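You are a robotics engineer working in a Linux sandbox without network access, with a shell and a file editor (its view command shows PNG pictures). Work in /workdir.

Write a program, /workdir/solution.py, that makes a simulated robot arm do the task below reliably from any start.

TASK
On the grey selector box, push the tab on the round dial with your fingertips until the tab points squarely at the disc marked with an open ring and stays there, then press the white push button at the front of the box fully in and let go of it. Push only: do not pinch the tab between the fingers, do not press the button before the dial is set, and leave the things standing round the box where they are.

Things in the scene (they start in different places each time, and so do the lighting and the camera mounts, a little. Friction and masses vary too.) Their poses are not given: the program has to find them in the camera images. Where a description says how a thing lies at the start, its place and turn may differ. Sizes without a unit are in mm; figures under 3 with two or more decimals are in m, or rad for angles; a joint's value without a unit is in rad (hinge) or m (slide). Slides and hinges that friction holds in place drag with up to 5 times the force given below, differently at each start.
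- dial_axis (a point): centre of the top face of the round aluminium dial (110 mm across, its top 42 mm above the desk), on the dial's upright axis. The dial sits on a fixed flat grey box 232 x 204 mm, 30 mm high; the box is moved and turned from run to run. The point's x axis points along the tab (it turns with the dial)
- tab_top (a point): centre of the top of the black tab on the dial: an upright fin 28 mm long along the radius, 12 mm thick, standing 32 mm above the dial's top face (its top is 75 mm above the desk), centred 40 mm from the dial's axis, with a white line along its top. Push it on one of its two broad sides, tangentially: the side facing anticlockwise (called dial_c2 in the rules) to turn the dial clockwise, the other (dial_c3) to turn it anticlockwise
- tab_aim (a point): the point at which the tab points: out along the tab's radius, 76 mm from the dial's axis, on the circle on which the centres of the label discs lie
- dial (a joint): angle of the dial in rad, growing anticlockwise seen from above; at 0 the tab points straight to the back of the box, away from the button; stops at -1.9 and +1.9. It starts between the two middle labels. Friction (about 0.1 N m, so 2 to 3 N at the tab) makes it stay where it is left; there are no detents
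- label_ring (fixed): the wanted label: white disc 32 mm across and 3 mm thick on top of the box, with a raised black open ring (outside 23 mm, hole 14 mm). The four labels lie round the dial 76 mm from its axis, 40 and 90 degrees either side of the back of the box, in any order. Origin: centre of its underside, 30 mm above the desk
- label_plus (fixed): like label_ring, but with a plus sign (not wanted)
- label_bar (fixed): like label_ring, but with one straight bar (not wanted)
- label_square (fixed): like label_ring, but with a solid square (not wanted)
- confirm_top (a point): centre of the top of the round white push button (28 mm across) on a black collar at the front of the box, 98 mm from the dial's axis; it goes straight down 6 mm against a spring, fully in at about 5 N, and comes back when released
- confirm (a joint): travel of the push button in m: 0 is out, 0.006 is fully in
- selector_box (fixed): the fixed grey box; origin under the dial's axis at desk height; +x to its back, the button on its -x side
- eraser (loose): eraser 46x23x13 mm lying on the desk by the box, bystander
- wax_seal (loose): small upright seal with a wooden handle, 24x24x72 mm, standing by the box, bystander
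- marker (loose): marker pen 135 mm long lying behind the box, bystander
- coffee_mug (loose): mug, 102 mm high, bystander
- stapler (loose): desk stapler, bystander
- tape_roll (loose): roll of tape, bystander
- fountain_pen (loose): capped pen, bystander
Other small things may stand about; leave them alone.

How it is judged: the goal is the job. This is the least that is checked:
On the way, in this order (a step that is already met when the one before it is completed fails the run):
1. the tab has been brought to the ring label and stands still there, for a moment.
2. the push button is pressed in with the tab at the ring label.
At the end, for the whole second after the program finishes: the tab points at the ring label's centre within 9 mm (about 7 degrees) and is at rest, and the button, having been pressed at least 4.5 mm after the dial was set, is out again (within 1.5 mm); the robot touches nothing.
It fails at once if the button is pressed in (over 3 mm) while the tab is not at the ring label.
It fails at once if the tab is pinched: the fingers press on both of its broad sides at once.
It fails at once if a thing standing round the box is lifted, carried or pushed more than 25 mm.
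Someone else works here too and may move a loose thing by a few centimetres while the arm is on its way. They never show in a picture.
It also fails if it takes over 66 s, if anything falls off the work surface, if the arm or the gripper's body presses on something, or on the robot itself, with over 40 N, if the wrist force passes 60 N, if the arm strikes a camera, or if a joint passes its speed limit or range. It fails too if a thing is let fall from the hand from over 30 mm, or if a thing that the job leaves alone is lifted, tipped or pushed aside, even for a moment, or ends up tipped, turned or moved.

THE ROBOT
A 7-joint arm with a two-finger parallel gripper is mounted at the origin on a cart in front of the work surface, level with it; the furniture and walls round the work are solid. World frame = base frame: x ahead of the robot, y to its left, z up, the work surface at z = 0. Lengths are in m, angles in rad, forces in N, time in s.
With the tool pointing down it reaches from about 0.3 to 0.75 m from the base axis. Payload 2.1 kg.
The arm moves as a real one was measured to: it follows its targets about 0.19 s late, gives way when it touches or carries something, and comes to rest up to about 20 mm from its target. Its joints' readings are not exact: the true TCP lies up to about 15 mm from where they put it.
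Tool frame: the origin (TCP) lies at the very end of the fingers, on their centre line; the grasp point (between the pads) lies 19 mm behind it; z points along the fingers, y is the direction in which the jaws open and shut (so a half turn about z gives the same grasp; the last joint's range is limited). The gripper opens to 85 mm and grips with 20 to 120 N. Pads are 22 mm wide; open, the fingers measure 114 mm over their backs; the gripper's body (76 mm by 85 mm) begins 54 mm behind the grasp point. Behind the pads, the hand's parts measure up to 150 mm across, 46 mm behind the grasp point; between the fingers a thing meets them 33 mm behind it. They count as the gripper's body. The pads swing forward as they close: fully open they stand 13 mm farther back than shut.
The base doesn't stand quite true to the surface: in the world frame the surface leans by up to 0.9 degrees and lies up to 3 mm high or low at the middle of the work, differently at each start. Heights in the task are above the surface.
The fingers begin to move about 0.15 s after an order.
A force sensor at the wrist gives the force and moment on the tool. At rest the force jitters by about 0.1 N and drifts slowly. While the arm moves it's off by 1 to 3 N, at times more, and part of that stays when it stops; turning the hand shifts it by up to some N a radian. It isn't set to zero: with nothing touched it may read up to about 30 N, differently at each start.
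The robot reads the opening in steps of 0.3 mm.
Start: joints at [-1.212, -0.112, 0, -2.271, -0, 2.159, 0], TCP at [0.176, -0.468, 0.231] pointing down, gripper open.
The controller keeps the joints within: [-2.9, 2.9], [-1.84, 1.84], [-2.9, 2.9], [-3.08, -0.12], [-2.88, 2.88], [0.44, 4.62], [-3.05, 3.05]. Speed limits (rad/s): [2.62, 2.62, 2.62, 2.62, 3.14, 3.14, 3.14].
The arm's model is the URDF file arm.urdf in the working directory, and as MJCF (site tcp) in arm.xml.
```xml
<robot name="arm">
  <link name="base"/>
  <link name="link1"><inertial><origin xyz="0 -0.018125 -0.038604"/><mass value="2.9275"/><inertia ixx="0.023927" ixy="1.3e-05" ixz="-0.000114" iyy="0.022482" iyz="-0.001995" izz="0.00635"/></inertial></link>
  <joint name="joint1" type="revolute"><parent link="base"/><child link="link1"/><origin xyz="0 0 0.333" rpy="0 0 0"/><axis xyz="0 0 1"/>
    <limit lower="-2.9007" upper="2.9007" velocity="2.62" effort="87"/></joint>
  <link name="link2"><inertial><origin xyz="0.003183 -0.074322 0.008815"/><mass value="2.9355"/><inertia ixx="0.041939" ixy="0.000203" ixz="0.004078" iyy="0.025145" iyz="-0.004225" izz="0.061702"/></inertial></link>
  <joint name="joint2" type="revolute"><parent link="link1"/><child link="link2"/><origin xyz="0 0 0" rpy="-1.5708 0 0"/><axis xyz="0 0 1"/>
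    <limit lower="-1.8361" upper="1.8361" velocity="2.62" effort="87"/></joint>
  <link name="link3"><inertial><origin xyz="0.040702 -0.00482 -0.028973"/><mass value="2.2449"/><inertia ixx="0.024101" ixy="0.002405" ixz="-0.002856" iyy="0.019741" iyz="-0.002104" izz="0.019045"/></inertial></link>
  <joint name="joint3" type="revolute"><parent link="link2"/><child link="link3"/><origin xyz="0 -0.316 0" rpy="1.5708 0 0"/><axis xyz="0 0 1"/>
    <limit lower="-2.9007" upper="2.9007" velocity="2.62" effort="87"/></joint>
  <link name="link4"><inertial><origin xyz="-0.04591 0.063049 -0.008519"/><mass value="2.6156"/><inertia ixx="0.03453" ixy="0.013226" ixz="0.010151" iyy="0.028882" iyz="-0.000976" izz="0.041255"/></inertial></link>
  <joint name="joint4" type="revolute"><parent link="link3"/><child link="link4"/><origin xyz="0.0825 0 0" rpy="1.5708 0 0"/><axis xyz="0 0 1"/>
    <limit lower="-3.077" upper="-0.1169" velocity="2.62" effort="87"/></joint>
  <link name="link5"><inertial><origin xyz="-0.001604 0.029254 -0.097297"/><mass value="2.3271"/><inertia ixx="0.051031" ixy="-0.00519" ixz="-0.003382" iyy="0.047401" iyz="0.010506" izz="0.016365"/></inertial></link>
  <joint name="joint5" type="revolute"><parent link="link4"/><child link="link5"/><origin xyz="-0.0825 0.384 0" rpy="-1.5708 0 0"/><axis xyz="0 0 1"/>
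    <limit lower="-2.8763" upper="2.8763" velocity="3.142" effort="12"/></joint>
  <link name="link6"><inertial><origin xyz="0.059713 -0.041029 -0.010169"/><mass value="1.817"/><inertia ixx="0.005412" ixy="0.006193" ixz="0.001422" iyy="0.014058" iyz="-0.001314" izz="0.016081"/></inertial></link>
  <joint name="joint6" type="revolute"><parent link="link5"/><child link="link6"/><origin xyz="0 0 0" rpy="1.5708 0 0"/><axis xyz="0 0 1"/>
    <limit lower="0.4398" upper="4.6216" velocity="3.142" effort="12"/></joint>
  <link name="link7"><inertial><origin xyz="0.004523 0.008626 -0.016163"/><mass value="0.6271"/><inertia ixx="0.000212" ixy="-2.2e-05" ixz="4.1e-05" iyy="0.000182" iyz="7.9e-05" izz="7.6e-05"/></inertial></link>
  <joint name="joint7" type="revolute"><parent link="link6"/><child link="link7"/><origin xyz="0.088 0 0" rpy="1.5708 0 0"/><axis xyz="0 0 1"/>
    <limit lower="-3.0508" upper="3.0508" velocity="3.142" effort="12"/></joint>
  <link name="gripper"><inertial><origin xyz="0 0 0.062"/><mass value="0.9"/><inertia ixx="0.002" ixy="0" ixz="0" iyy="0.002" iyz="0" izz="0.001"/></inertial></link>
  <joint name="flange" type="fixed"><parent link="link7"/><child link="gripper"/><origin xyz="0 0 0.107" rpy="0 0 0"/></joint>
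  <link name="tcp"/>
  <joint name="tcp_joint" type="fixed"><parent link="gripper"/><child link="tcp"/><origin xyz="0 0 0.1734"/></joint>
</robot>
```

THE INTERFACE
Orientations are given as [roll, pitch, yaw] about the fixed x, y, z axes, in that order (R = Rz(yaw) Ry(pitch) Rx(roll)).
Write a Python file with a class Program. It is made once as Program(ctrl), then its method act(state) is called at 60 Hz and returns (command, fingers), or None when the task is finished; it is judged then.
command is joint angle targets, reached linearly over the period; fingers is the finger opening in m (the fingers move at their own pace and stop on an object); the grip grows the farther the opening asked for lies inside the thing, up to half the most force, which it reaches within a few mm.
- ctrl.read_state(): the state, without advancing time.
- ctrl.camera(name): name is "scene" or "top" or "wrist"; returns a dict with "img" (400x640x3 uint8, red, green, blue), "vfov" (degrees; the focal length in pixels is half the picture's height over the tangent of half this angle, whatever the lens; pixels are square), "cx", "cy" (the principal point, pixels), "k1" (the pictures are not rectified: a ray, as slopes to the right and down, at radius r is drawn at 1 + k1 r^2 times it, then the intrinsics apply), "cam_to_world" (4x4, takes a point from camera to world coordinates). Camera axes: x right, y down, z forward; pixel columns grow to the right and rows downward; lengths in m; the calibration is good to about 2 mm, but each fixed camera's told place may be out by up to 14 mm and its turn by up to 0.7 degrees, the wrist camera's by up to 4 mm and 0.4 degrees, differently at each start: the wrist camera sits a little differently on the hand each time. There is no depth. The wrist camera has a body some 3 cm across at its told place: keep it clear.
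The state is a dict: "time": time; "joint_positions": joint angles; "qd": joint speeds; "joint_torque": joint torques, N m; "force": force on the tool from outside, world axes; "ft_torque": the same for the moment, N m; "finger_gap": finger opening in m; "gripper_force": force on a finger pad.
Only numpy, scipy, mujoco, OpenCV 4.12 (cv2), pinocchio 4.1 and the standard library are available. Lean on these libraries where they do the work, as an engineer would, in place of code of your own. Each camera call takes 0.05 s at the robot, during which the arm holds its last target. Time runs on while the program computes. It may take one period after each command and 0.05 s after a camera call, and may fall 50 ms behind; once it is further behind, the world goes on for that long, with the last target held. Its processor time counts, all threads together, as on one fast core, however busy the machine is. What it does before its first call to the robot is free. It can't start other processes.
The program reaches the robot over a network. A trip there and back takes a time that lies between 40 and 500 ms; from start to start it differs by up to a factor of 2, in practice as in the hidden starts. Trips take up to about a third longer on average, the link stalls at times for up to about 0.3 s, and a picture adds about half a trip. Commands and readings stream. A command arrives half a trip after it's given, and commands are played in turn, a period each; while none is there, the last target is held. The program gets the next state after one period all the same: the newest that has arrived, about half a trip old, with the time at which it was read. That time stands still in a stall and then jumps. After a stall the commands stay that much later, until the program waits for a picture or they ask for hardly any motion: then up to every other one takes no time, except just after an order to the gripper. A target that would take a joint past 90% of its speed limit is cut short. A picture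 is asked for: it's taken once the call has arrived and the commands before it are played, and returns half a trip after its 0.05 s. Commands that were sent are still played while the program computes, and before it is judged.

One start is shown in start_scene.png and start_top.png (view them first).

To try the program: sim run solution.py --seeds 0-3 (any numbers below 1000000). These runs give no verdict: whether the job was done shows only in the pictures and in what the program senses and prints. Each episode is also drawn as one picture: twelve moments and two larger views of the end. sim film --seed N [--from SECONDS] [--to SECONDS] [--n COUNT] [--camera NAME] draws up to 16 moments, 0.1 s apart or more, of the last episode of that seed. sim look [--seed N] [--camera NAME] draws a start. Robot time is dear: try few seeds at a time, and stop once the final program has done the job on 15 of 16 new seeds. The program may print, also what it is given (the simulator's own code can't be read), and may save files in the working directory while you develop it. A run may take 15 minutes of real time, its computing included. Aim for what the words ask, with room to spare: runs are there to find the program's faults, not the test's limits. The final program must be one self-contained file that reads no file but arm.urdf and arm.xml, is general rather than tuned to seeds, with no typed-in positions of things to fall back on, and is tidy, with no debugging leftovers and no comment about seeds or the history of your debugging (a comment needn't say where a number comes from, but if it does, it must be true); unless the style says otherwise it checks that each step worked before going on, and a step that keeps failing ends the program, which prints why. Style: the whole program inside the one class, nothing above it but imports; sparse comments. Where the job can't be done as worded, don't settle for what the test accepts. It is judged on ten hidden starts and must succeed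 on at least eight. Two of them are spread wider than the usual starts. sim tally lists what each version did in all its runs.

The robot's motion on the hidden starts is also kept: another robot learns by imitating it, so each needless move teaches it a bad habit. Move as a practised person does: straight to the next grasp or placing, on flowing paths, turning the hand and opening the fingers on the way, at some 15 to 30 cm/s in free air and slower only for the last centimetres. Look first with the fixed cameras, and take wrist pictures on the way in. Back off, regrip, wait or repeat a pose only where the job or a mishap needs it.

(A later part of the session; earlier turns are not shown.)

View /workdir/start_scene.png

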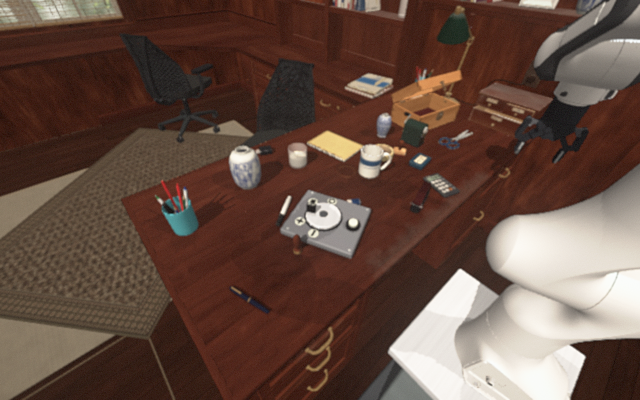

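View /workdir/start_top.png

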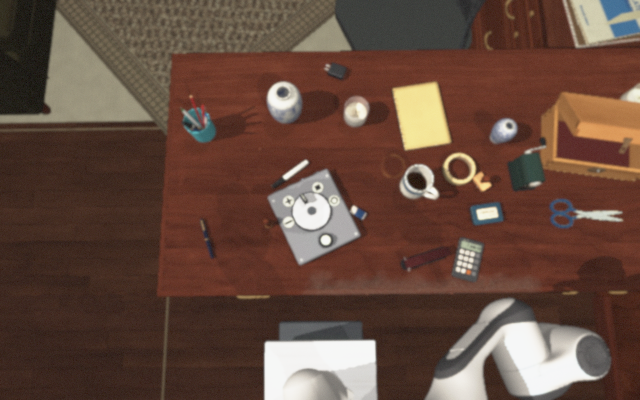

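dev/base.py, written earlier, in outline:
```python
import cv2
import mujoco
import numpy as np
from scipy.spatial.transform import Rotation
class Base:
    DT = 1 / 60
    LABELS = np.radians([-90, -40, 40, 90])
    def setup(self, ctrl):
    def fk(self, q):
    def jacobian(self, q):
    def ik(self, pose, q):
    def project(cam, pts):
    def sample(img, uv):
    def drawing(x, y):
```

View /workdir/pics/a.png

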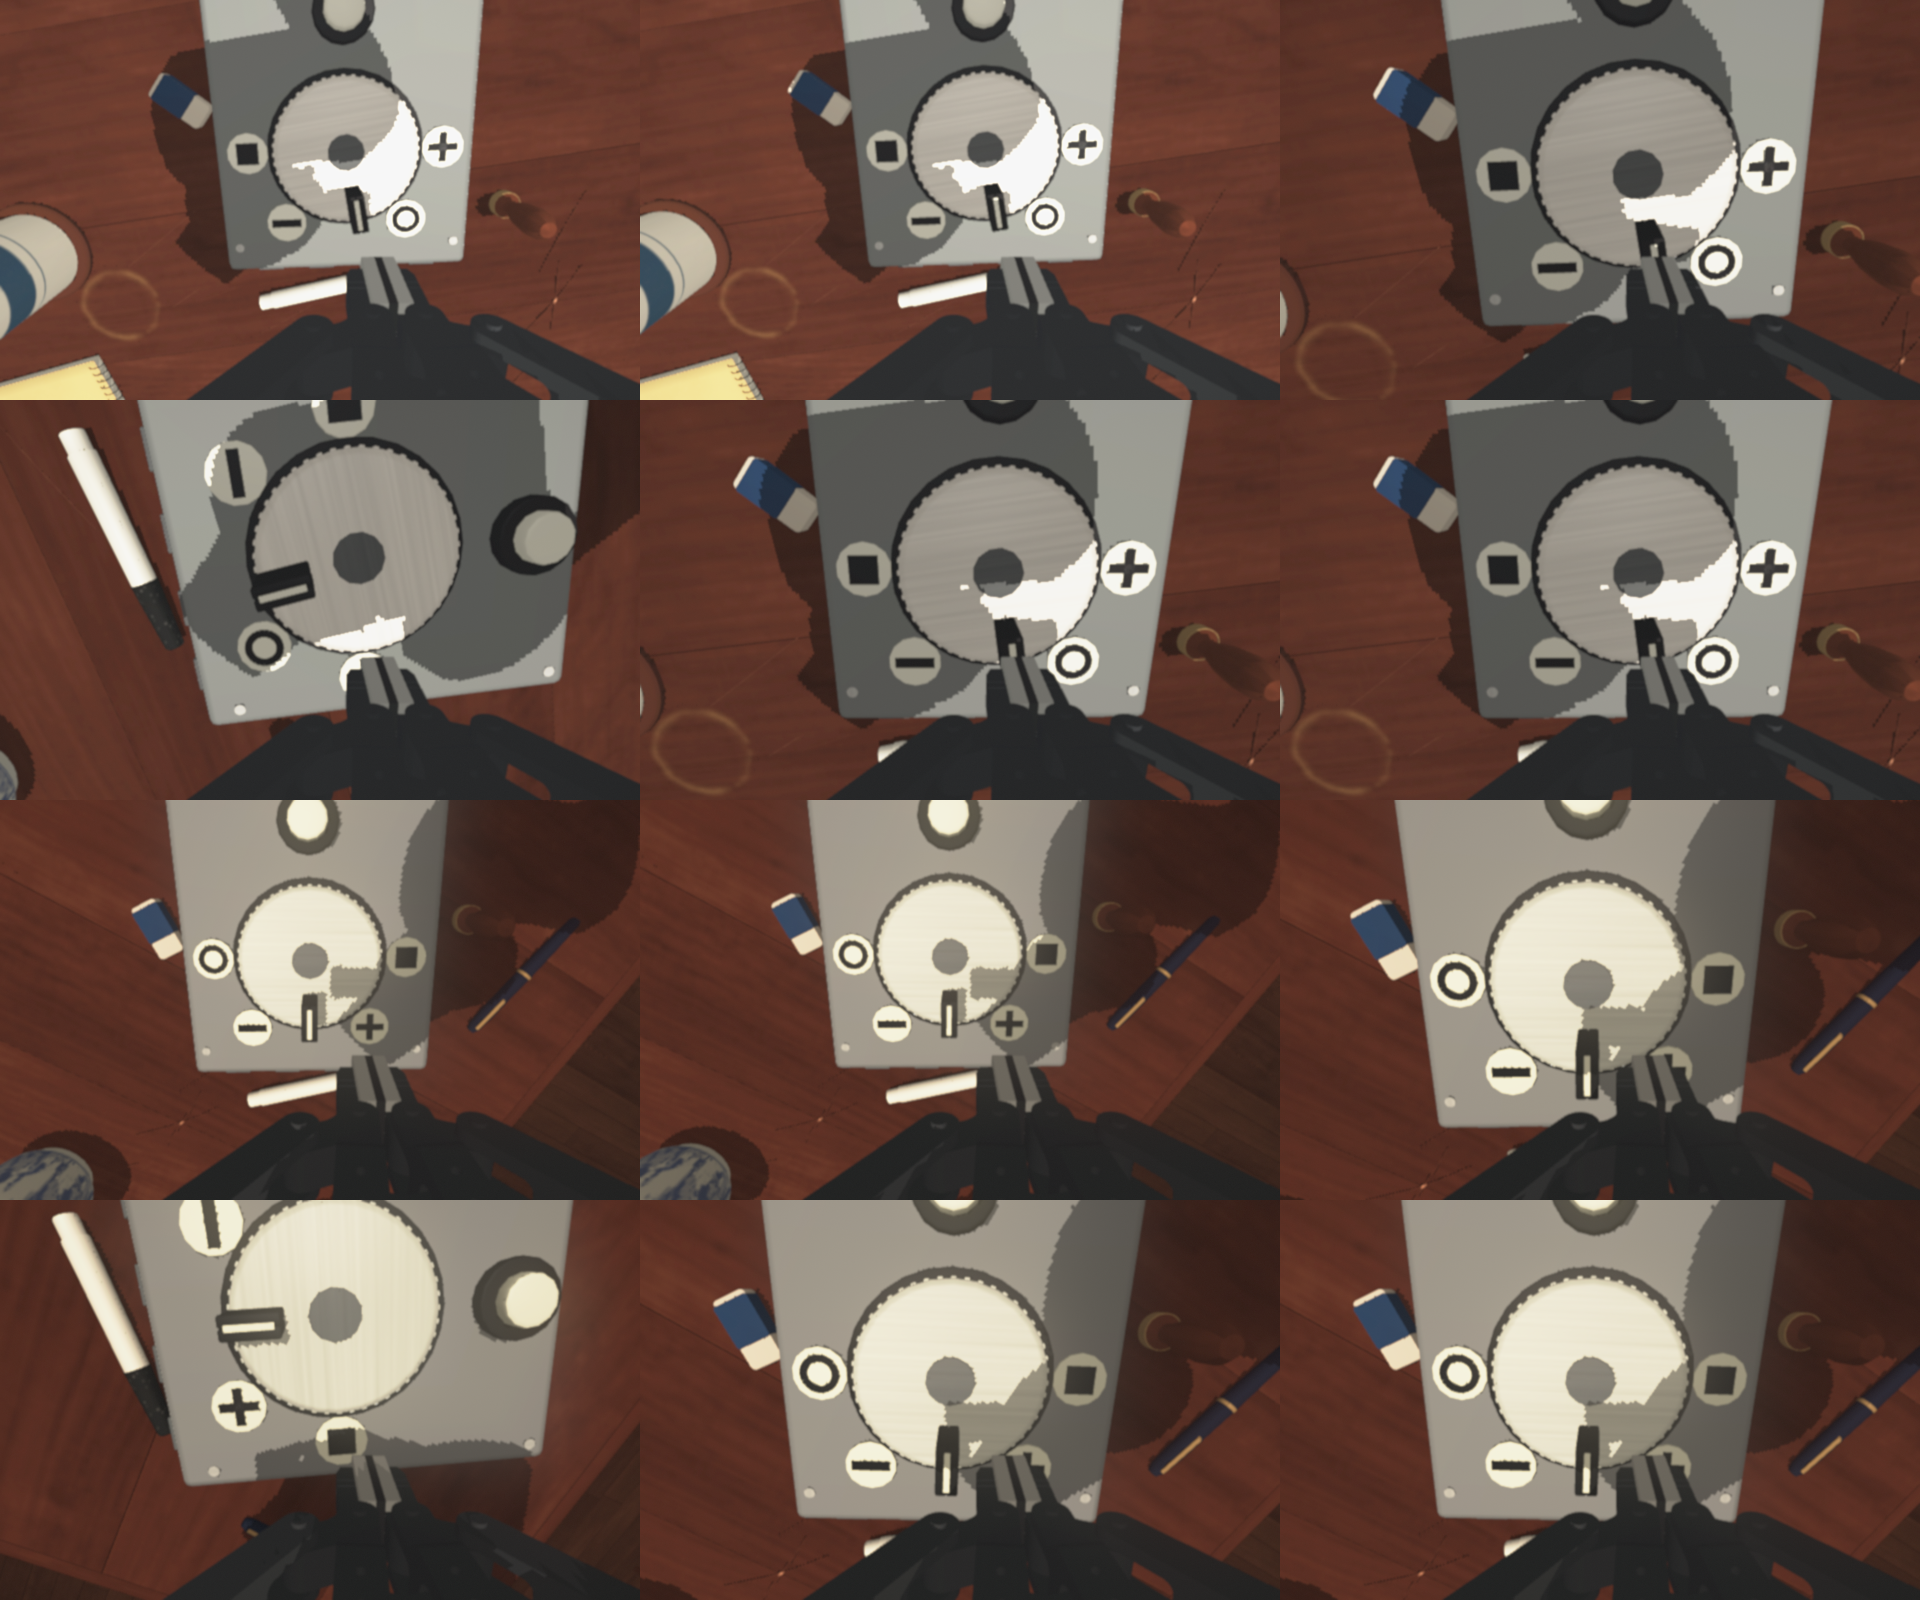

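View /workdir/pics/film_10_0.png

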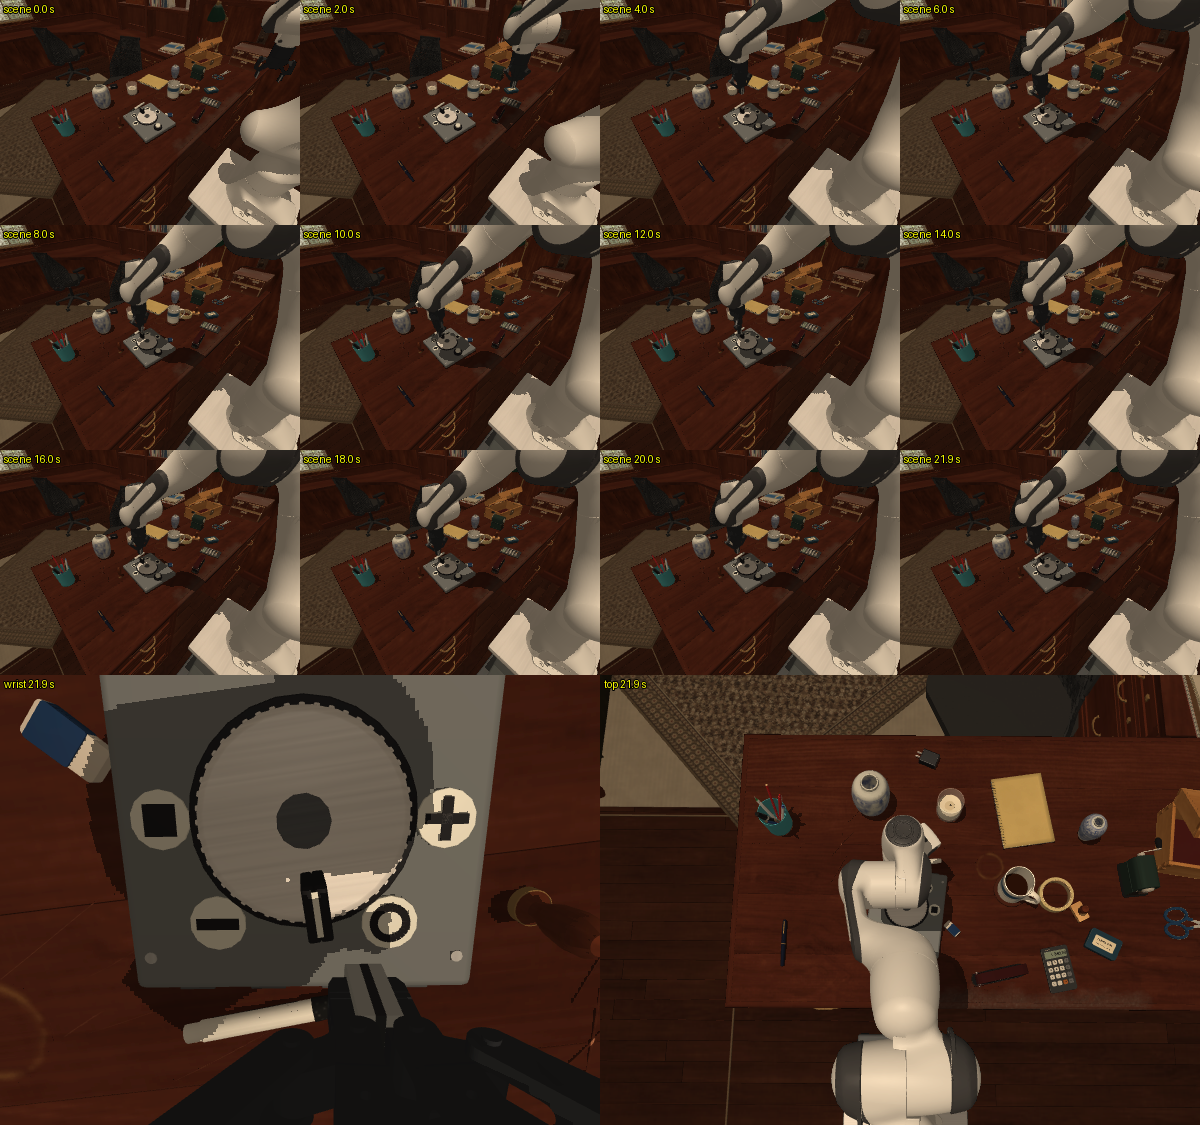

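```bash
cd /workdir; cat > dev/t3.py <<'E'
import sys;sys.path.insert(0,'dev')
from base import *
import pickle,glob,time
from scipy.optimize import least_squares
b=Base();b.setup(None)
np.set_printoptions(precision=3,suppress=True,linewidth=200)
for f in sorted(glob.glob('data/e_*.pkl')):
    d=pickle.load(open(f,'rb'));L=d['log']
    t=np.array([l[0]['time'] for l in L]);q=np.array([l[0]['joint_positions'] for l in L]);qd=np.array([l[0]['qd'] for l in L]);tau=np.array([l[0]['joint_torque'] for l in L]);c=np.array([l[1] for l in L])
    print(np.diff(t)[:30], np.diff(t)[188:210]); print([(p[1]['time'],t[p[2]-1],t[p[2]],t[p[2]+1]) for p in d['pics']])
    g=[];J=[]
    for a in q:
        J.append(b.jacobian(a)); b.data.qvel[:]=0; mujoco.mj_forward(b.model,b.data); g.append(b.data.qfrc_bias.copy())
    r=tau-np.array(g);J=np.array(J)
    for i in range(0,len(L),45): print(i,r[i],qd[i])
    for p in d['pics']:
        pp,R=b.fk(p[1]['joint_positions']);T=np.eye(4);T[:3,:3]=R;T[:3,3]=pp;print((np.linalg.inv(T)@p[0]['cam_to_world'])[:3].ravel()*1000)
E
python3 dev/t3.py
```

```text
[0.233 0.017 0.008 0.025 0.008 0.025 0.017 0.008 0.017 0.025 0.008 0.017 0.025 0.017 0.017 0.017 0.017 0.008 0.025 0.017 0.008 0.025 0.008 0.025 0.017 0.008 0.017 0.017 0.025 0.008] [0.017 0.017 0.008 0.025 0.3   0.017 0.025 0.017 0.017 0.008 0.025 0.017 0.017 0.008 0.025 0.017 0.017 0.017 0.008 0.017 0.025 0.008]
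[(3.7083, np.float64(3.3917), np.float64(3.4167), np.float64(3.7167)), (5.0, np.float64(4.6833), np.float64(4.7083), np.float64(5.0167)), (6.9833, np.float64(6.6833), np.float64(6.7), np.float64(7.0083)), (10.4917, np.float64(10.175), np.float64(10.1917), np.float64(10.5083)), (13.9917, np.float64(13.675), np.float64(13.6917), np.float64(14.0083))]
0 [-0.093 -0.548 -0.077  0.955  0.002  0.262  0.088] [-0.001 -0.001 -0.001 -0.     0.001  0.003  0.002]
45 [ 1.318 -2.47   1.102  0.57   0.058  0.733  0.021] [ 0.133 -0.006 -0.    -0.044 -0.001 -0.001  0.002]
90 [ 1.311 -1.92   0.992  0.68   0.311  0.906  0.337] [ 0.689 -0.129  0.011 -0.18   0.001  0.061  0.171]
135 [ 0.139  0.029 -0.105  2.519  0.215  0.913  0.322] [ 0.626  0.384 -0.001  0.376 -0.001  0.02   0.058]
180 [-0.348 -1.53  -0.774  2.221 -0.183 -0.315 -0.366] [ 0.155  0.261 -0.     0.318  0.002 -0.063 -0.01 ]
225 [ 0.19  -0.909 -0.547  2.323 -0.173 -0.309 -0.365] [ 0.001  0.     0.     0.002  0.    -0.001 -0.001]
270 [ 0.223 -0.838 -0.527  2.284 -0.146 -0.292 -0.346] [-0.     0.001 -0.     0.001 -0.     0.     0.   ]
315 [ 0.162 -2.321 -0.55   1.375 -0.201  0.974 -0.343] [-0.001  0.214 -0.    -0.047 -0.     0.234 -0.001]
360 [ 0.159 -1.897 -0.52   1.263 -0.22   0.944 -0.355] [-0.001  0.    -0.     0.     0.001 -0.001 -0.001]
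405 [ 0.591 -1.897 -0.172  1.3   -0.235  0.946 -0.426] [ 0.041 -0.001  0.001  0.     0.    -0.    -0.526]
450 [ 0.46  -3.097 -0.301  0.358 -0.236  0.871 -0.445] [ 0.052 -0.001 -0.001 -0.037 -0.001  0.03  -0.843]
495 [ 0.364 -2.93  -0.407  0.461 -0.188  0.879 -0.344] [ 0.015 -0.056  0.    -0.085  0.     0.028 -0.556]
540 [ 0.435 -2.964 -0.333  0.421 -0.227  0.855 -0.385] [ 0.    -0.001  0.     0.001  0.001  0.001 -0.006]
585 [-0.441 -2.697 -1.12   1.403  0.094  0.927  0.474] [ 0.001  0.    -0.005 -0.001  0.     0.004  0.341]
630 [-1.411 -0.402 -1.201  2.016  0.135  0.194  0.438] [-0.044  0.049 -0.003  0.07   0.001  0.001  0.825]
675 [-1.135 -0.766 -0.917  2.09   0.122 -0.198  0.38 ] [-0.048  0.014  0.001  0.018  0.     0.     0.678]
720 [-1.11  -0.811 -0.808  2.042  0.101 -0.192  0.34 ] [ 0.     0.001  0.001  0.001  0.001 -0.001  0.038]
765 [-1.098 -0.782 -0.85   2.104  0.123 -0.189  0.365] [ 0.    -0.     0.     0.    -0.     0.    -0.001]
810 [-1.087 -0.746 -0.836  2.189  0.126 -0.312  0.35 ] [-0.     0.043 -0.     0.067 -0.001 -0.025  0.   ]
855 [-1.075 -0.87  -0.759  2.15   0.128 -0.308  0.349] [-0.001  0.026  0.     0.037 -0.001 -0.012 -0.   ]
900 [-0.488 -0.816 -0.355  2.185  0.091 -0.292  0.37 ] [ 0.    -0.     0.    -0.001  0.     0.     0.005]
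945 [ 0.353 -0.823  0.36   2.167  0.125 -0.319  0.387] [ 0.032  0.    -0.001  0.001  0.001  0.     0.03 ]
990 [ 0.324 -0.802  0.306  2.18   0.09  -0.288  0.348] [ 0.002  0.    -0.001  0.001  0.     0.     0.003]
1035 [ 0.352 -1.699  0.333  2.252  0.113 -0.313  0.356] [ 0.001  0.001  0.001  0.023  0.001 -0.026  0.   ]
1080 [ 0.38  -3.309  0.342  2.204  0.12  -0.293  0.401] [-0.001 -0.008  0.001  0.019  0.    -0.029 -0.   ]
1125 [ 0.402 -3.173  0.323  2.158  0.104 -0.283  0.397] [-0.    -0.    -0.001  0.001  0.    -0.     0.   ]
[   2.926  952.996  302.97   -77.724 -999.996    2.711    1.129   22.294    0.255 -302.972  952.999 -142.773]
[    0.368   953.189   302.374   -76.041 -1000.        0.257     0.407    21.893     0.31   -302.374   953.189  -142.719]
[    0.438   953.2     302.342   -76.042 -1000.        0.32      0.438    21.922     0.321  -302.342   953.2    -142.713]
[    0.457   953.197   302.349   -76.051 -1000.        0.351     0.406    21.904     0.281  -302.349   953.197  -142.711]
[    0.332   953.185   302.389   -76.035 -1000.        0.224     0.391    21.906     0.305  -302.389   953.185  -142.736]
[0.242 0.017 0.017 0.017 0.017 0.017 0.017 0.017 0.017 0.017 0.017 0.017 0.017 0.017 0.017 0.017 0.017 0.017 0.017 0.017 0.017 0.017 0.017 0.017 0.017 0.017 0.017 0.017 0.017 0.017] [0.017 0.017 0.017 0.017 0.333 0.017 0.017 0.017 0.017 0.017 0.017 0.017 0.017 0.017 0.017 0.017 0.017 0.017 0.017 0.017 0.017 0.017]
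[(3.7417, np.float64(3.4083), np.float64(3.425), np.float64(3.7583)), (5.0583, np.float64(4.725), np.float64(4.7417), np.float64(5.075)), (7.075, np.float64(6.7417), np.float64(6.7583), np.float64(7.0917)), (10.5917, np.float64(10.2583), np.float64(10.275), np.float64(10.6083)), (14.1083, np.float64(13.775), np.float64(13.7917), np.float64(14.125))]
0 [ 0.304 -0.632  0.366  0.944  0.027  0.262  0.087] [-0.001 -0.     0.001  0.001  0.001  0.001  0.   ]
45 [ 1.894 -3.268  1.714  0.454 -0.092  0.754 -0.407] [ 0.14  -0.058  0.001 -0.109  0.     0.001 -0.003]
90 [ 1.827 -1.701  1.216  0.527  0.338  0.885  0.211] [ 0.942 -0.441  0.018 -0.434  0.     0.001  0.001]
135 [ 0.182  1.017 -0.097  2.946  0.305  1.007  0.163] [ 0.901  0.582 -0.001  0.507  0.001  0.114  0.002]
180 [-0.044 -1.626 -0.856  2.291 -0.176 -0.3   -0.378] [ 0.171  0.405 -0.002  0.49  -0.    -0.102 -0.175]
225 [ 0.495 -0.681 -0.605  2.439 -0.191 -0.294 -0.368] [ 0.     0.     0.    -0.    -0.001 -0.     0.001]
270 [ 0.487 -0.644 -0.654  2.424 -0.174 -0.254 -0.368] [ 0.     0.    -0.     0.    -0.001 -0.    -0.   ]
315 [ 0.497 -2.056 -0.696  1.479 -0.214  1.012 -0.396] [ 0.001  0.217 -0.    -0.049 -0.     0.238  0.   ]
360 [ 0.509 -1.714 -0.703  1.435 -0.202  0.935 -0.371] [ 0.    -0.     0.     0.001  0.    -0.001 -0.   ]
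405 [ 0.889 -1.809 -0.248  0.991 -0.263  0.914 -0.434] [ 0.041  0.001  0.001  0.     0.     0.    -0.514]
450 [ 0.662 -3.078 -0.449  0.617 -0.262  0.883 -0.456] [ 0.043 -0.055 -0.    -0.088  0.001  0.031 -0.852]
495 [ 0.66  -2.693 -0.547  0.653 -0.195  0.902 -0.376] [ 0.007 -0.062 -0.002 -0.092 -0.     0.03  -0.58 ]
540 [ 0.716 -2.679 -0.49   0.597 -0.248  0.913 -0.382] [-0.001  0.    -0.    -0.002 -0.     0.001 -0.008]
585 [ 0.344 -2.372 -0.773  1.492  0.123  0.916  0.447] [ 0.001  0.    -0.005  0.    -0.001  0.003  0.321]
630 [-1.009 -0.207 -0.88   2.203  0.129  0.142  0.42 ] [-0.001  0.065 -0.024  0.09   0.     0.001  0.838]
675 [-0.886 -0.629 -0.699  2.274  0.159 -0.325  0.4  ] [-0.045  0.032  0.     0.048 -0.001 -0.017  0.687]
720 [-0.772 -0.54  -0.603  2.309  0.146 -0.256  0.333] [-0.     0.    -0.001 -0.    -0.    -0.     0.043]
765 [-0.796 -0.568 -0.638  2.324  0.14  -0.257  0.405] [ 0.001  0.001 -0.001  0.002 -0.    -0.001  0.001]
810 [-0.874 -0.558 -0.663  2.353  0.074 -0.251  0.22 ] [-0.012  0.039  0.001  0.061  0.001 -0.022  0.   ]
855 [-0.84  -0.645 -0.56   2.297 -0.024 -0.278  0.032] [-0.005  0.023 -0.001  0.035  0.    -0.012  0.001]
900 [-0.408 -0.61  -0.226  2.327  0.032 -0.271  0.017] [-0.001  0.004  0.001  0.006  0.001 -0.003  0.002]
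945 [ 0.717 -0.638  0.556  2.347  0.107 -0.305  0.364] [ 0.029  0.021  0.     0.032  0.    -0.012  0.013]
990 [ 0.658 -0.648  0.557  2.318  0.134 -0.287  0.37 ] [ 0.002  0.004 -0.001  0.004 -0.001 -0.003  0.004]
1035 [ 0.661 -1.469  0.547  2.416  0.161 -0.273  0.378] [-0.001 -0.001 -0.     0.023 -0.001 -0.024  0.001]
1080 [ 0.728 -3.12   0.602  2.349  0.088 -0.286  0.403] [ 0.    -0.006  0.001  0.022  0.001 -0.029  0.001]
1125 [ 0.711 -3.004  0.554  2.318  0.131 -0.277  0.348] [-0.001  0.     0.002  0.001  0.     0.001 -0.   ]
[   5.345  952.853  303.384  -78.763 -999.986    4.945    2.086   21.687    0.487 -303.391  952.866 -142.792]
[    0.39    953.183   302.393   -76.032 -1000.        0.276     0.421    21.892     0.318  -302.394   953.183  -142.736]
[    0.382   953.202   302.334   -76.05  -1000.        0.264     0.43     21.915     0.33   -302.334   953.202  -142.711]
[    0.472   953.194   302.359   -76.04  -1000.        0.346     0.47     21.915     0.344  -302.359   953.194  -142.741]
[    0.321   953.198   302.347   -76.041 -1000.        0.212     0.395    21.899     0.313  -302.348   953.198  -142.719]
```

```bash
cd /workdir; cat > dev/t4.py <<'E'
import sys;sys.path.insert(0,'dev')
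from base import *
import pickle,glob,time
b=Base();b.setup(None)
np.set_printoptions(precision=3,suppress=True,linewidth=200)
for f in sorted(glob.glob('data/e_*.pkl')):
    d=pickle.load(open(f,'rb'));L=d['log']
    t=np.array([l[0]['time'] for l in L]);q=np.array([l[0]['joint_positions'] for l in L]);qd=np.array([l[0]['qd'] for l in L]);tau=np.array([l[0]['joint_torque'] for l in L]);c=np.array([l[1] for l in L])
    g=[];J=[]
    for a,v in zip(q,qd):
        J.append(b.jacobian(a)); b.data.qvel[:]=0; mujoco.mj_forward(b.model,b.data); g.append(b.data.qfrc_bias.copy())
    r=tau-np.array(g);J=np.array(J)
    idx=np.r_[30:190,280:352,380:544,570:736,765:len(L)]
    res=[]
    for back in (0,0.1,0.1734,0.25):
     for dl in range(6,22):
      A=[];y=[]
      for i in idx:
        e=c[i-dl]-q[i];Jl=J[i,:3]+np.cross(J[i,3:].T,[0,0,back]).T;Jr=J[i,3:]
        A.append(np.c_[np.diag(e),-np.diag(qd[i]),Jl.T@Jl@e,Jr.T@Jr@e,-Jl.T@Jl@qd[i],-Jr.T@Jr@qd[i],np.eye(7),np.array(g[i])]);y.append(r[i])
      A=np.vstack(A);y=np.concatenate(y);x=np.linalg.lstsq(A,y,rcond=None)[0];res.append((np.std(A@x-y),back,dl,x,(A@x-y).reshape(-1,7).std(0)))
    res.sort(key=lambda a:a[0])
    for a in res[:3]:print(a)
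E
python3 dev/t4.py
```

```text
(np.float64(0.06634076361346494), 0.1734, 14, array([ 36.79 ,  28.911,  53.928,  25.041,  17.95 ,  24.556,   9.052,   5.022,   7.215,   3.109,   6.215,  -0.909,   2.689,   1.255, 387.825,  15.457,  37.183,   2.109,  -0.307,   0.292,  -0.208,
        -0.224,  -0.008,  -0.06 ,   0.066,   0.006]), array([0.116, 0.062, 0.087, 0.055, 0.026, 0.027, 0.038]))
(np.float64(0.07431283962182163), 0.1734, 15, array([ 35.02 ,  29.643,  56.   ,  24.552,  38.196,  24.856,   8.732,   4.122,   7.253,  -3.55 ,   5.744,  -1.921,   2.31 ,   1.064, 409.198,  15.93 ,  33.445,   1.918,  -0.299,   0.467,  -0.191,
        -0.338,  -0.01 ,  -0.086,   0.065,   0.008]), array([0.14 , 0.05 , 0.098, 0.062, 0.029, 0.022, 0.04 ]))
(np.float64(0.08409945167255616), 0.1734, 13, array([ 37.093,  28.613,  52.059,  25.206,  55.651,  24.319,   9.272,   5.774,   7.196,   9.504,   6.564,   0.06 ,   3.038,   1.444, 359.63 ,  14.554,  39.319,   2.201,  -0.309,   0.104,  -0.225,
        -0.089,  -0.004,  -0.025,   0.071,   0.004]), array([0.124, 0.107, 0.096, 0.092, 0.03 , 0.038, 0.051]))
(np.float64(0.048767849531250254), 0.1734, 15, array([ 37.146,  27.481,  56.   ,  25.499, -83.939,  23.835,   8.532,   5.112,   6.85 ,  -0.494,   6.386,  -0.728,   2.419,   1.158, 410.03 ,  17.087,  37.921,   2.345,  -0.16 ,   0.191,  -0.069,
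         0.016,   0.   ,  -0.053,   0.059,  -0.003]), array([0.081, 0.034, 0.069, 0.039, 0.032, 0.024, 0.032]))
(np.float64(0.06615985905952072), 0.1734, 14, array([ 36.593,  26.793,  54.097,  24.77 , -28.89 ,  24.043,   8.757,   5.74 ,   6.776,   7.571,   6.579,  -2.039,   2.883,   1.327, 381.082,  15.429,  40.444,   2.342,  -0.154,   0.027,  -0.088,
         0.149,   0.002,  -0.012,   0.063,  -0.005]), array([0.077, 0.079, 0.058, 0.105, 0.029, 0.035, 0.046]))
(np.float64(0.08533945034615616), 0.1734, 16, array([  35.034,   28.764,   58.373,   25.663, -108.807,   23.678,    8.125,    4.187,    6.947,   -8.849,    5.987,   -0.18 ,    1.935,    0.973,  428.218,   18.153,   33.386,    2.203,   -0.15 ,
          0.343,   -0.048,   -0.087,   -0.001,   -0.083,    0.057,   -0.001]), array([0.156, 0.075, 0.109, 0.071, 0.041, 0.026, 0.04 ]))
```

```bash
cd /workdir; cat > dev/t5.py <<'E'
import pickle,glob,cv2,numpy as np
D=[pickle.load(open(f,'rb')) for f in sorted(glob.glob('data/e_*.pkl'))]
a=[cv2.resize(d['pics'][3][0]['img'][0:350,150:600,::-1],None,fx=2.2,fy=2.2,interpolation=cv2.INTER_CUBIC) for d in D]
b=[cv2.resize(d['pics'][2][0]['img'][0:350,150:600,::-1],None,fx=2.2,fy=2.2,interpolation=cv2.INTER_CUBIC) for d in D]
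cv2.imwrite('pics/a.png',np.vstack([np.hstack(a),np.hstack(b)]))
E
python3 dev/t5.py
```

View /workdir/pics/a.png

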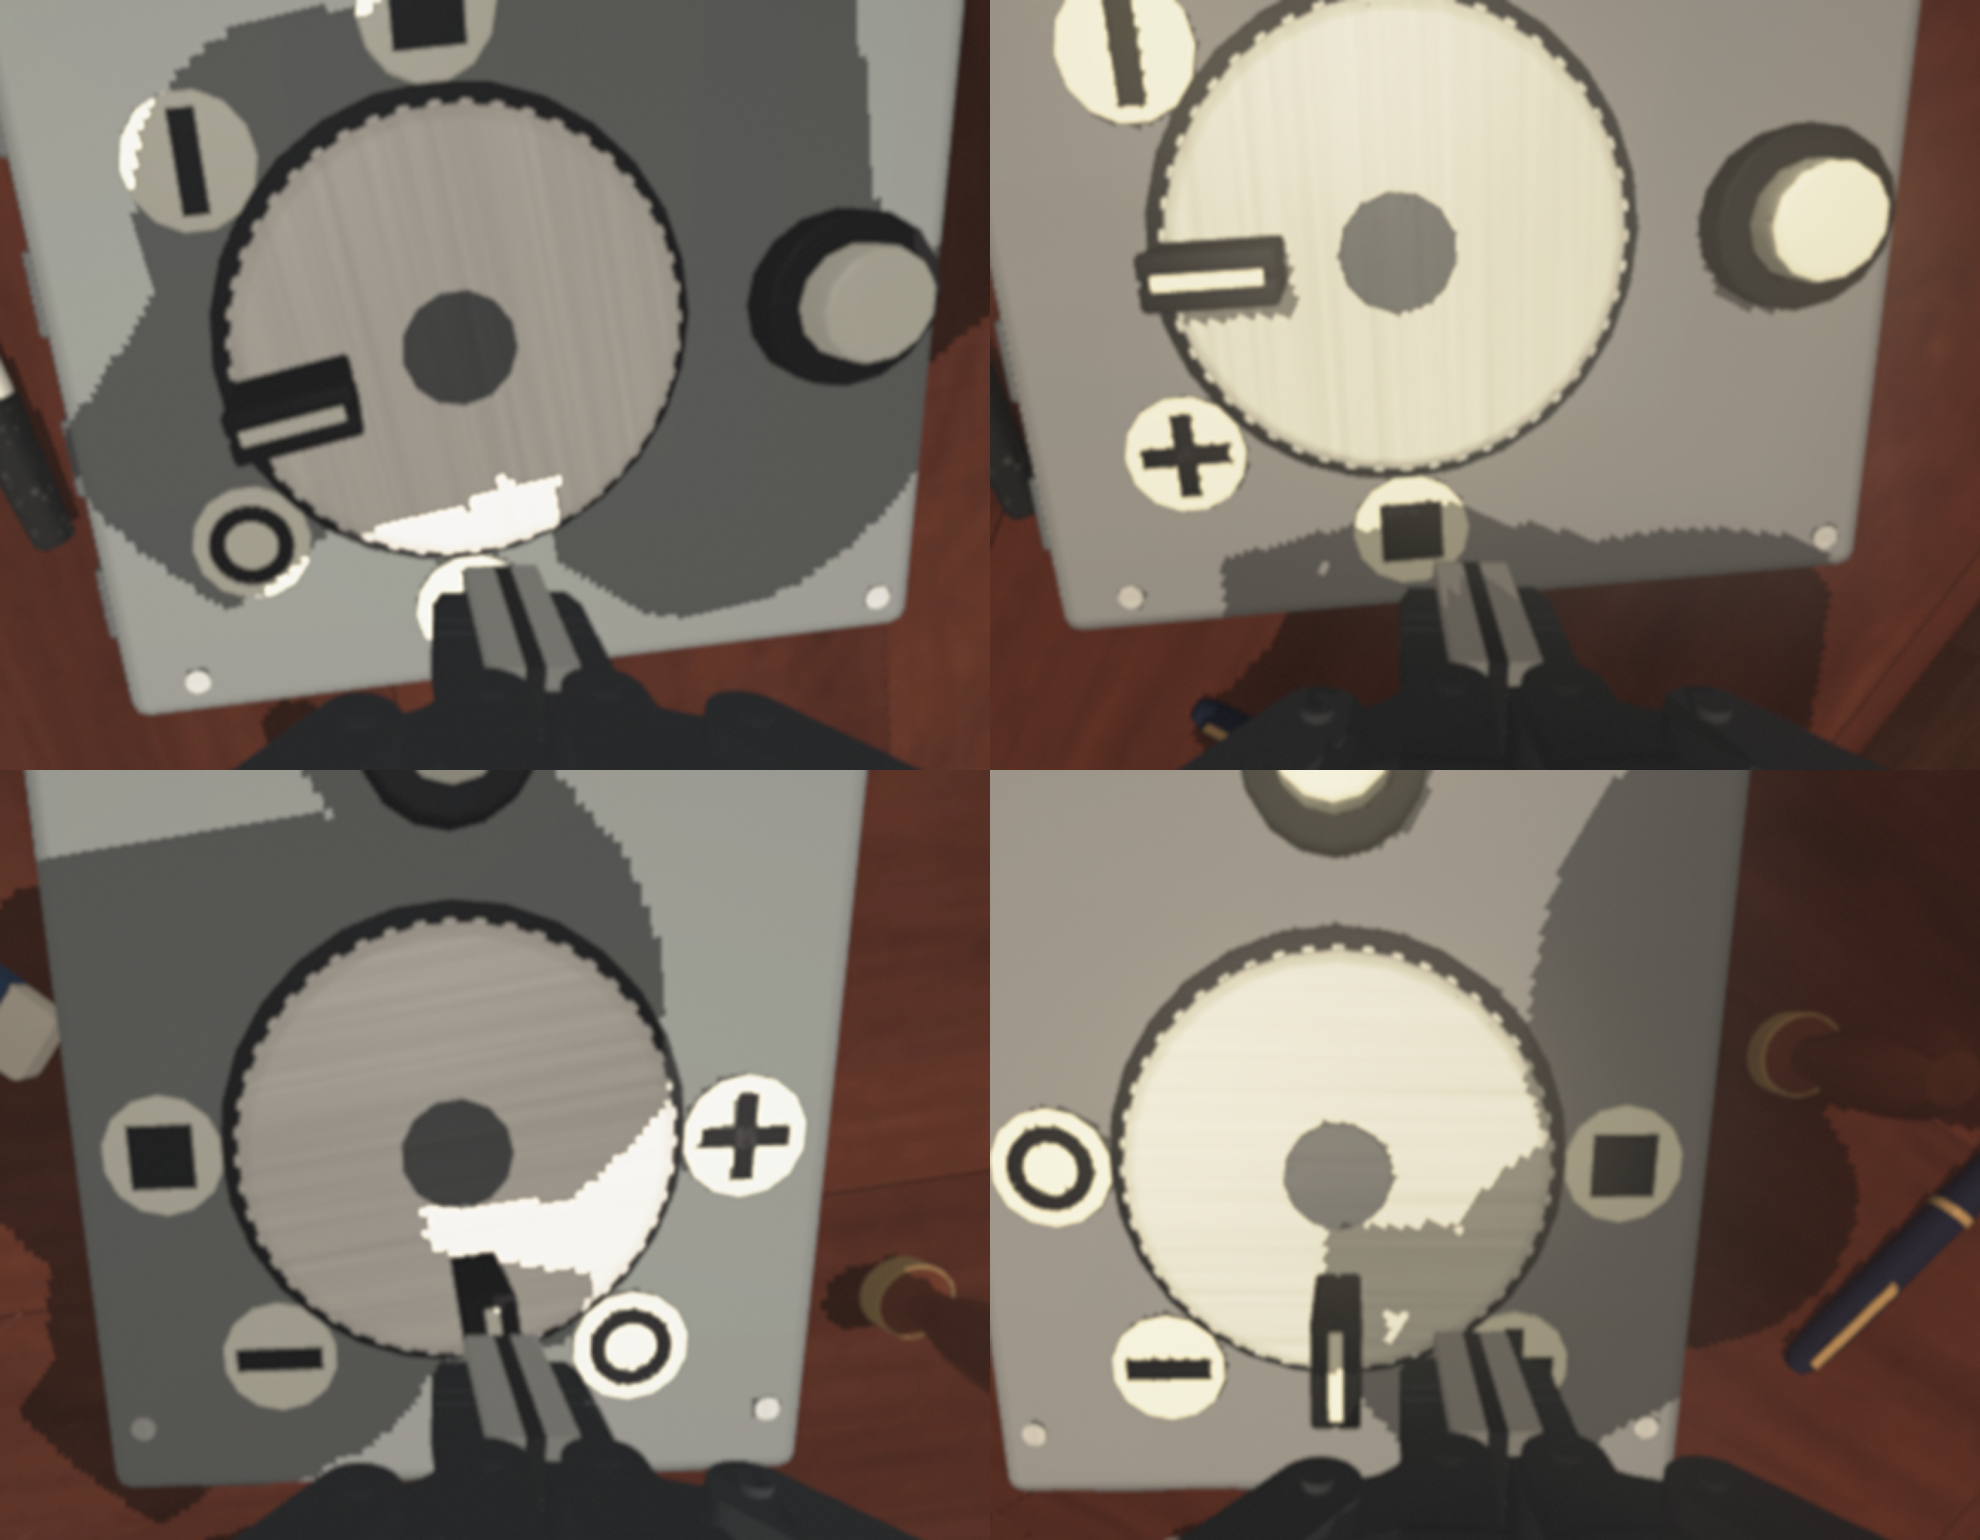

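```bash
cd /workdir; cat > dev/vis.py <<'E'
import sys;sys.path.insert(0,'dev')
from base import *
from scipy.optimize import least_squares
class V(Base):
    G=np.array([.059,.031,.013,.043,.021,.052,.100,-.132,.102,.0158,.055])
    def outline(self,G=None):
        sk,skz,hub,hubz,col,bz,xb,xf,yb,lr,dr=self.G if G is None else G
        circles=[(0,0,skz,sk,1,60),(0,0,hubz,hub,1,28),(-.098,0,bz,.0138,-1,28),(-.098,0,.031,col,1,24),(0,0,.040,dr,-1,60)]
        circles+=[(.076*np.cos(a),.076*np.sin(a),.033,lr,-1,28) for a in self.LABELS]
        P,N,S,I=[],[],[],[]
        for k,(x,y,z,r,s,n) in enumerate(circles):
            a=np.arange(n)*2*np.pi/n; d=np.c_[np.cos(a),np.sin(a),0*a]
            P.append((x,y,z)+r*d);N.append(d*s);I+=[k]*n
        u=np.linspace(.08,.92,16)[:,None]
        c=np.array([[xb,-yb,.03],[xb,yb,.03],[xf,yb,.03],[xf,-yb,.03]])
        for k in range(4):
            a,b=c[k],c[(k+1)%4];P.append(a+u*(b-a));N.append(np.tile(np.cross([0,0,1],b-a)/np.linalg.norm(b-a),(16,1)));I+=[9+k]*16
        return np.vstack(P),np.vstack(N),np.array(I)
    @staticmethod
    def place(box,p): return p@box[:3,:3].T+box[:3,3]
    @staticmethod
    def frame(x):
        T=np.eye(4);T[:3,:3]=cv2.Rodrigues(np.array(x[3:],float))[0];T[:3,3]=x[:3];return T
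    def hidden(self,uv):
        u,v=uv[...,0],uv[...,1]
        return (u<4)|(u>635)|(v<4)|(v>305)|((v>245)&(u>335)&(u<415+.5*(v-245)))
    def align(self,cam,box):
        st=.0015
        def edges(img):
            g=np.dstack([cv2.Sobel(img,cv2.CV_32F,1,0),cv2.Sobel(img,cv2.CV_32F,0,1)])
            return g/(np.linalg.norm(g,axis=2,keepdims=True)+.4)
        u=np.arange(-110,111)*st;x,y=np.meshgrid(u,u)
        flat=self.sample(np.log(cam['img'].min(2).astype('f4')+20),self.project(cam,self.place(box,np.dstack([x,y,0*x+.036]))))
        t=cv2.GaussianBlur(self.drawing(x,y)[42:-42,42:-42],(0,0),1)
        sc=cv2.matchTemplate(edges(cv2.GaussianBlur(flat,(0,0),1)),edges(t),cv2.TM_CCORR)
        j,i=cv2.minMaxLoc(sc)[3]
        return box@self.frame([(j-42)*st,(i-42)*st,0,0,0,0])
    def measure(self,cam,box,reach):
        P,N,I=self.outline()
        gray=cam['img'].min(2).astype('f4')
        uv=self.project(cam,self.place(box,P))
        t=self.project(cam,self.place(box,P+1e-3*np.cross(N,[0,0,1])))-uv
        n=t[:,::-1]*(1,-1);n/=np.linalg.norm(n,axis=1,keepdims=True)
        n*=np.sign(((self.project(cam,self.place(box,P+1e-3*N))-uv)*n).sum(1))[:,None]
        s=np.arange(-reach-1,reach+1.1,.5)
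        pr=self.sample(gray,uv[:,None]+s[:,None]*n[:,None])
        g=pr[:,2:]-pr[:,:-2]
        k=g[:,1:-1].argmax(1)+1;r=np.arange(len(k));a,b,c=g[r,k-1],g[r,k],g[r,k+1]
        ok=(b>5)&(b>=a)&(b>=c)&~self.hidden(uv)
        off=s[k+1]+.25*(a-c)/np.minimum(a-2*b+c,-1e-3)
        return ok,uv+off[:,None]*n,n
    def fit(self,cam,box):
        P,N,I=self.outline();prior=box
        x=np.zeros(6)
        for reach in (9,4,2):
            ok,seen,n=self.measure(cam,prior@self.frame(x),reach)
            f=lambda x:np.r_[((self.project(cam,self.place(prior@self.frame(x),P[ok]))-seen[ok])*n[ok]).sum(1),x*(10,10,50,30,30,5)]
            r=least_squares(f,x,loss='soft_l1',f_scale=.4,x_scale=[1,1,1,10,10,10],max_nfev=12);x=r.x
        return prior@self.frame(x),ok,seen,n,r.fun[:-6]
if __name__=='__main__':
    import pickle,glob,time
    np.set_printoptions(precision=2,suppress=True,linewidth=200)
    v=V();v.setup(None)
    for it in range(3):
      obs=[];ims=[]
      for f in sorted(glob.glob('data/e_*.pkl')):
        d=pickle.load(open(f,'rb'));_,x,y,a,_=d['box']
        for cam,_,_ in d['pics']:
            t=time.time();b0=v.align(cam,v.frame([x,y,0,0,0,a]));t1=time.time();b,ok,seen,n,r=v.fit(cam,b0)
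            if it==2:print(np.round([t1-t,time.time()-t1],3),b0[:3,3]*1e3,b[:3,3]*1e3,np.degrees(Rotation.from_matrix(b[:3,:3]).as_euler('xyz')),ok.sum(),(abs(r)<.7).sum())
            obs.append((cam,b,ok,seen,n))
            im=cv2.resize(cam['img'][...,::-1],None,fx=1.5,fy=1.5)
            for p,o in zip(v.project(cam,v.place(b,v.outline()[0])),ok): cv2.circle(im,tuple(int(k) for k in (p+.5)*1.5),1,(0,255,0) if o else (0,0,255),-1)
            ims.append(im)
      def F(z):
        P=v.outline(z[:11])[0]
        return np.concatenate([((v.project(c,v.place(b@v.frame(z[11+6*i:17+6*i]),P[ok]))-s[ok])*n[ok]).sum(1) for i,(c,b,ok,s,n) in enumerate(obs)])
      r=least_squares(F,np.r_[v.G,np.zeros(6*len(obs))],loss='cauchy',f_scale=.5,x_scale='jac',max_nfev=30);v.G=r.x[:11];print(v.G*1e3)
    cv2.imwrite('pics/a.png',np.vstack([np.hstack([ims[0],ims[3]]),np.hstack([ims[7],ims[8]])]))
E
python3 dev/vis.py
```

View /workdir/pics/a.png

```text
[  59.99   34.69   13.     43.     21.     52.    100.   -131.6   102.     15.8    55.  ]
[  60.6    32.3    13.66   44.2    21.4    50.91  100.05 -128.03  100.38   15.83   55.23]
[0.07 0.09] [570.42  -6.37   0.  ] [569.9   -6.41   8.72] [-0.45 -1.86 -8.16] 320 265
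[0.04 0.07] [570.42  -6.37   0.  ] [569.93  -6.39   8.61] [-0.52 -1.86 -8.16] 317 265
[0.06 0.13] [567.69  -4.42   0.  ] [568.45  -4.44   7.91] [-0.43 -1.75 -8.09] 265 220
[0.08 0.13] [565.2   -0.99   0.  ] [563.98  -0.47   9.11] [ 0.06 -2.16 -8.04] 256 207
[0.06 0.12] [567.69  -4.42   0.  ] [568.45  -4.08   8.12] [-0.36 -1.83 -8.07] 264 219
[0.08 0.13] [539.94 212.07   0.  ] [539.98 211.81   6.18] [-0.61 -1.21 29.06] 323 276
[0.08 0.13] [539.94 212.07   0.  ] [539.95 211.85   6.12] [-0.65 -1.13 29.05] 322 277
[0.08 0.12] [537.89 212.62   0.  ] [537.97 212.59   5.48] [-0.69 -1.19 29.11] 261 185
[0.07 0.13] [534.14 219.11   0.  ] [534.4 217.1   6.6] [-0.71 -1.2  29.07] 262 197
[0.07 0.13] [537.89 212.62   0.  ] [537.91 212.98   5.74] [-0.58 -1.29 29.15] 259 188
[  60.58   32.37   13.7    44.47   21.45   50.68  100.14 -127.37   99.92   15.83   55.22]
```

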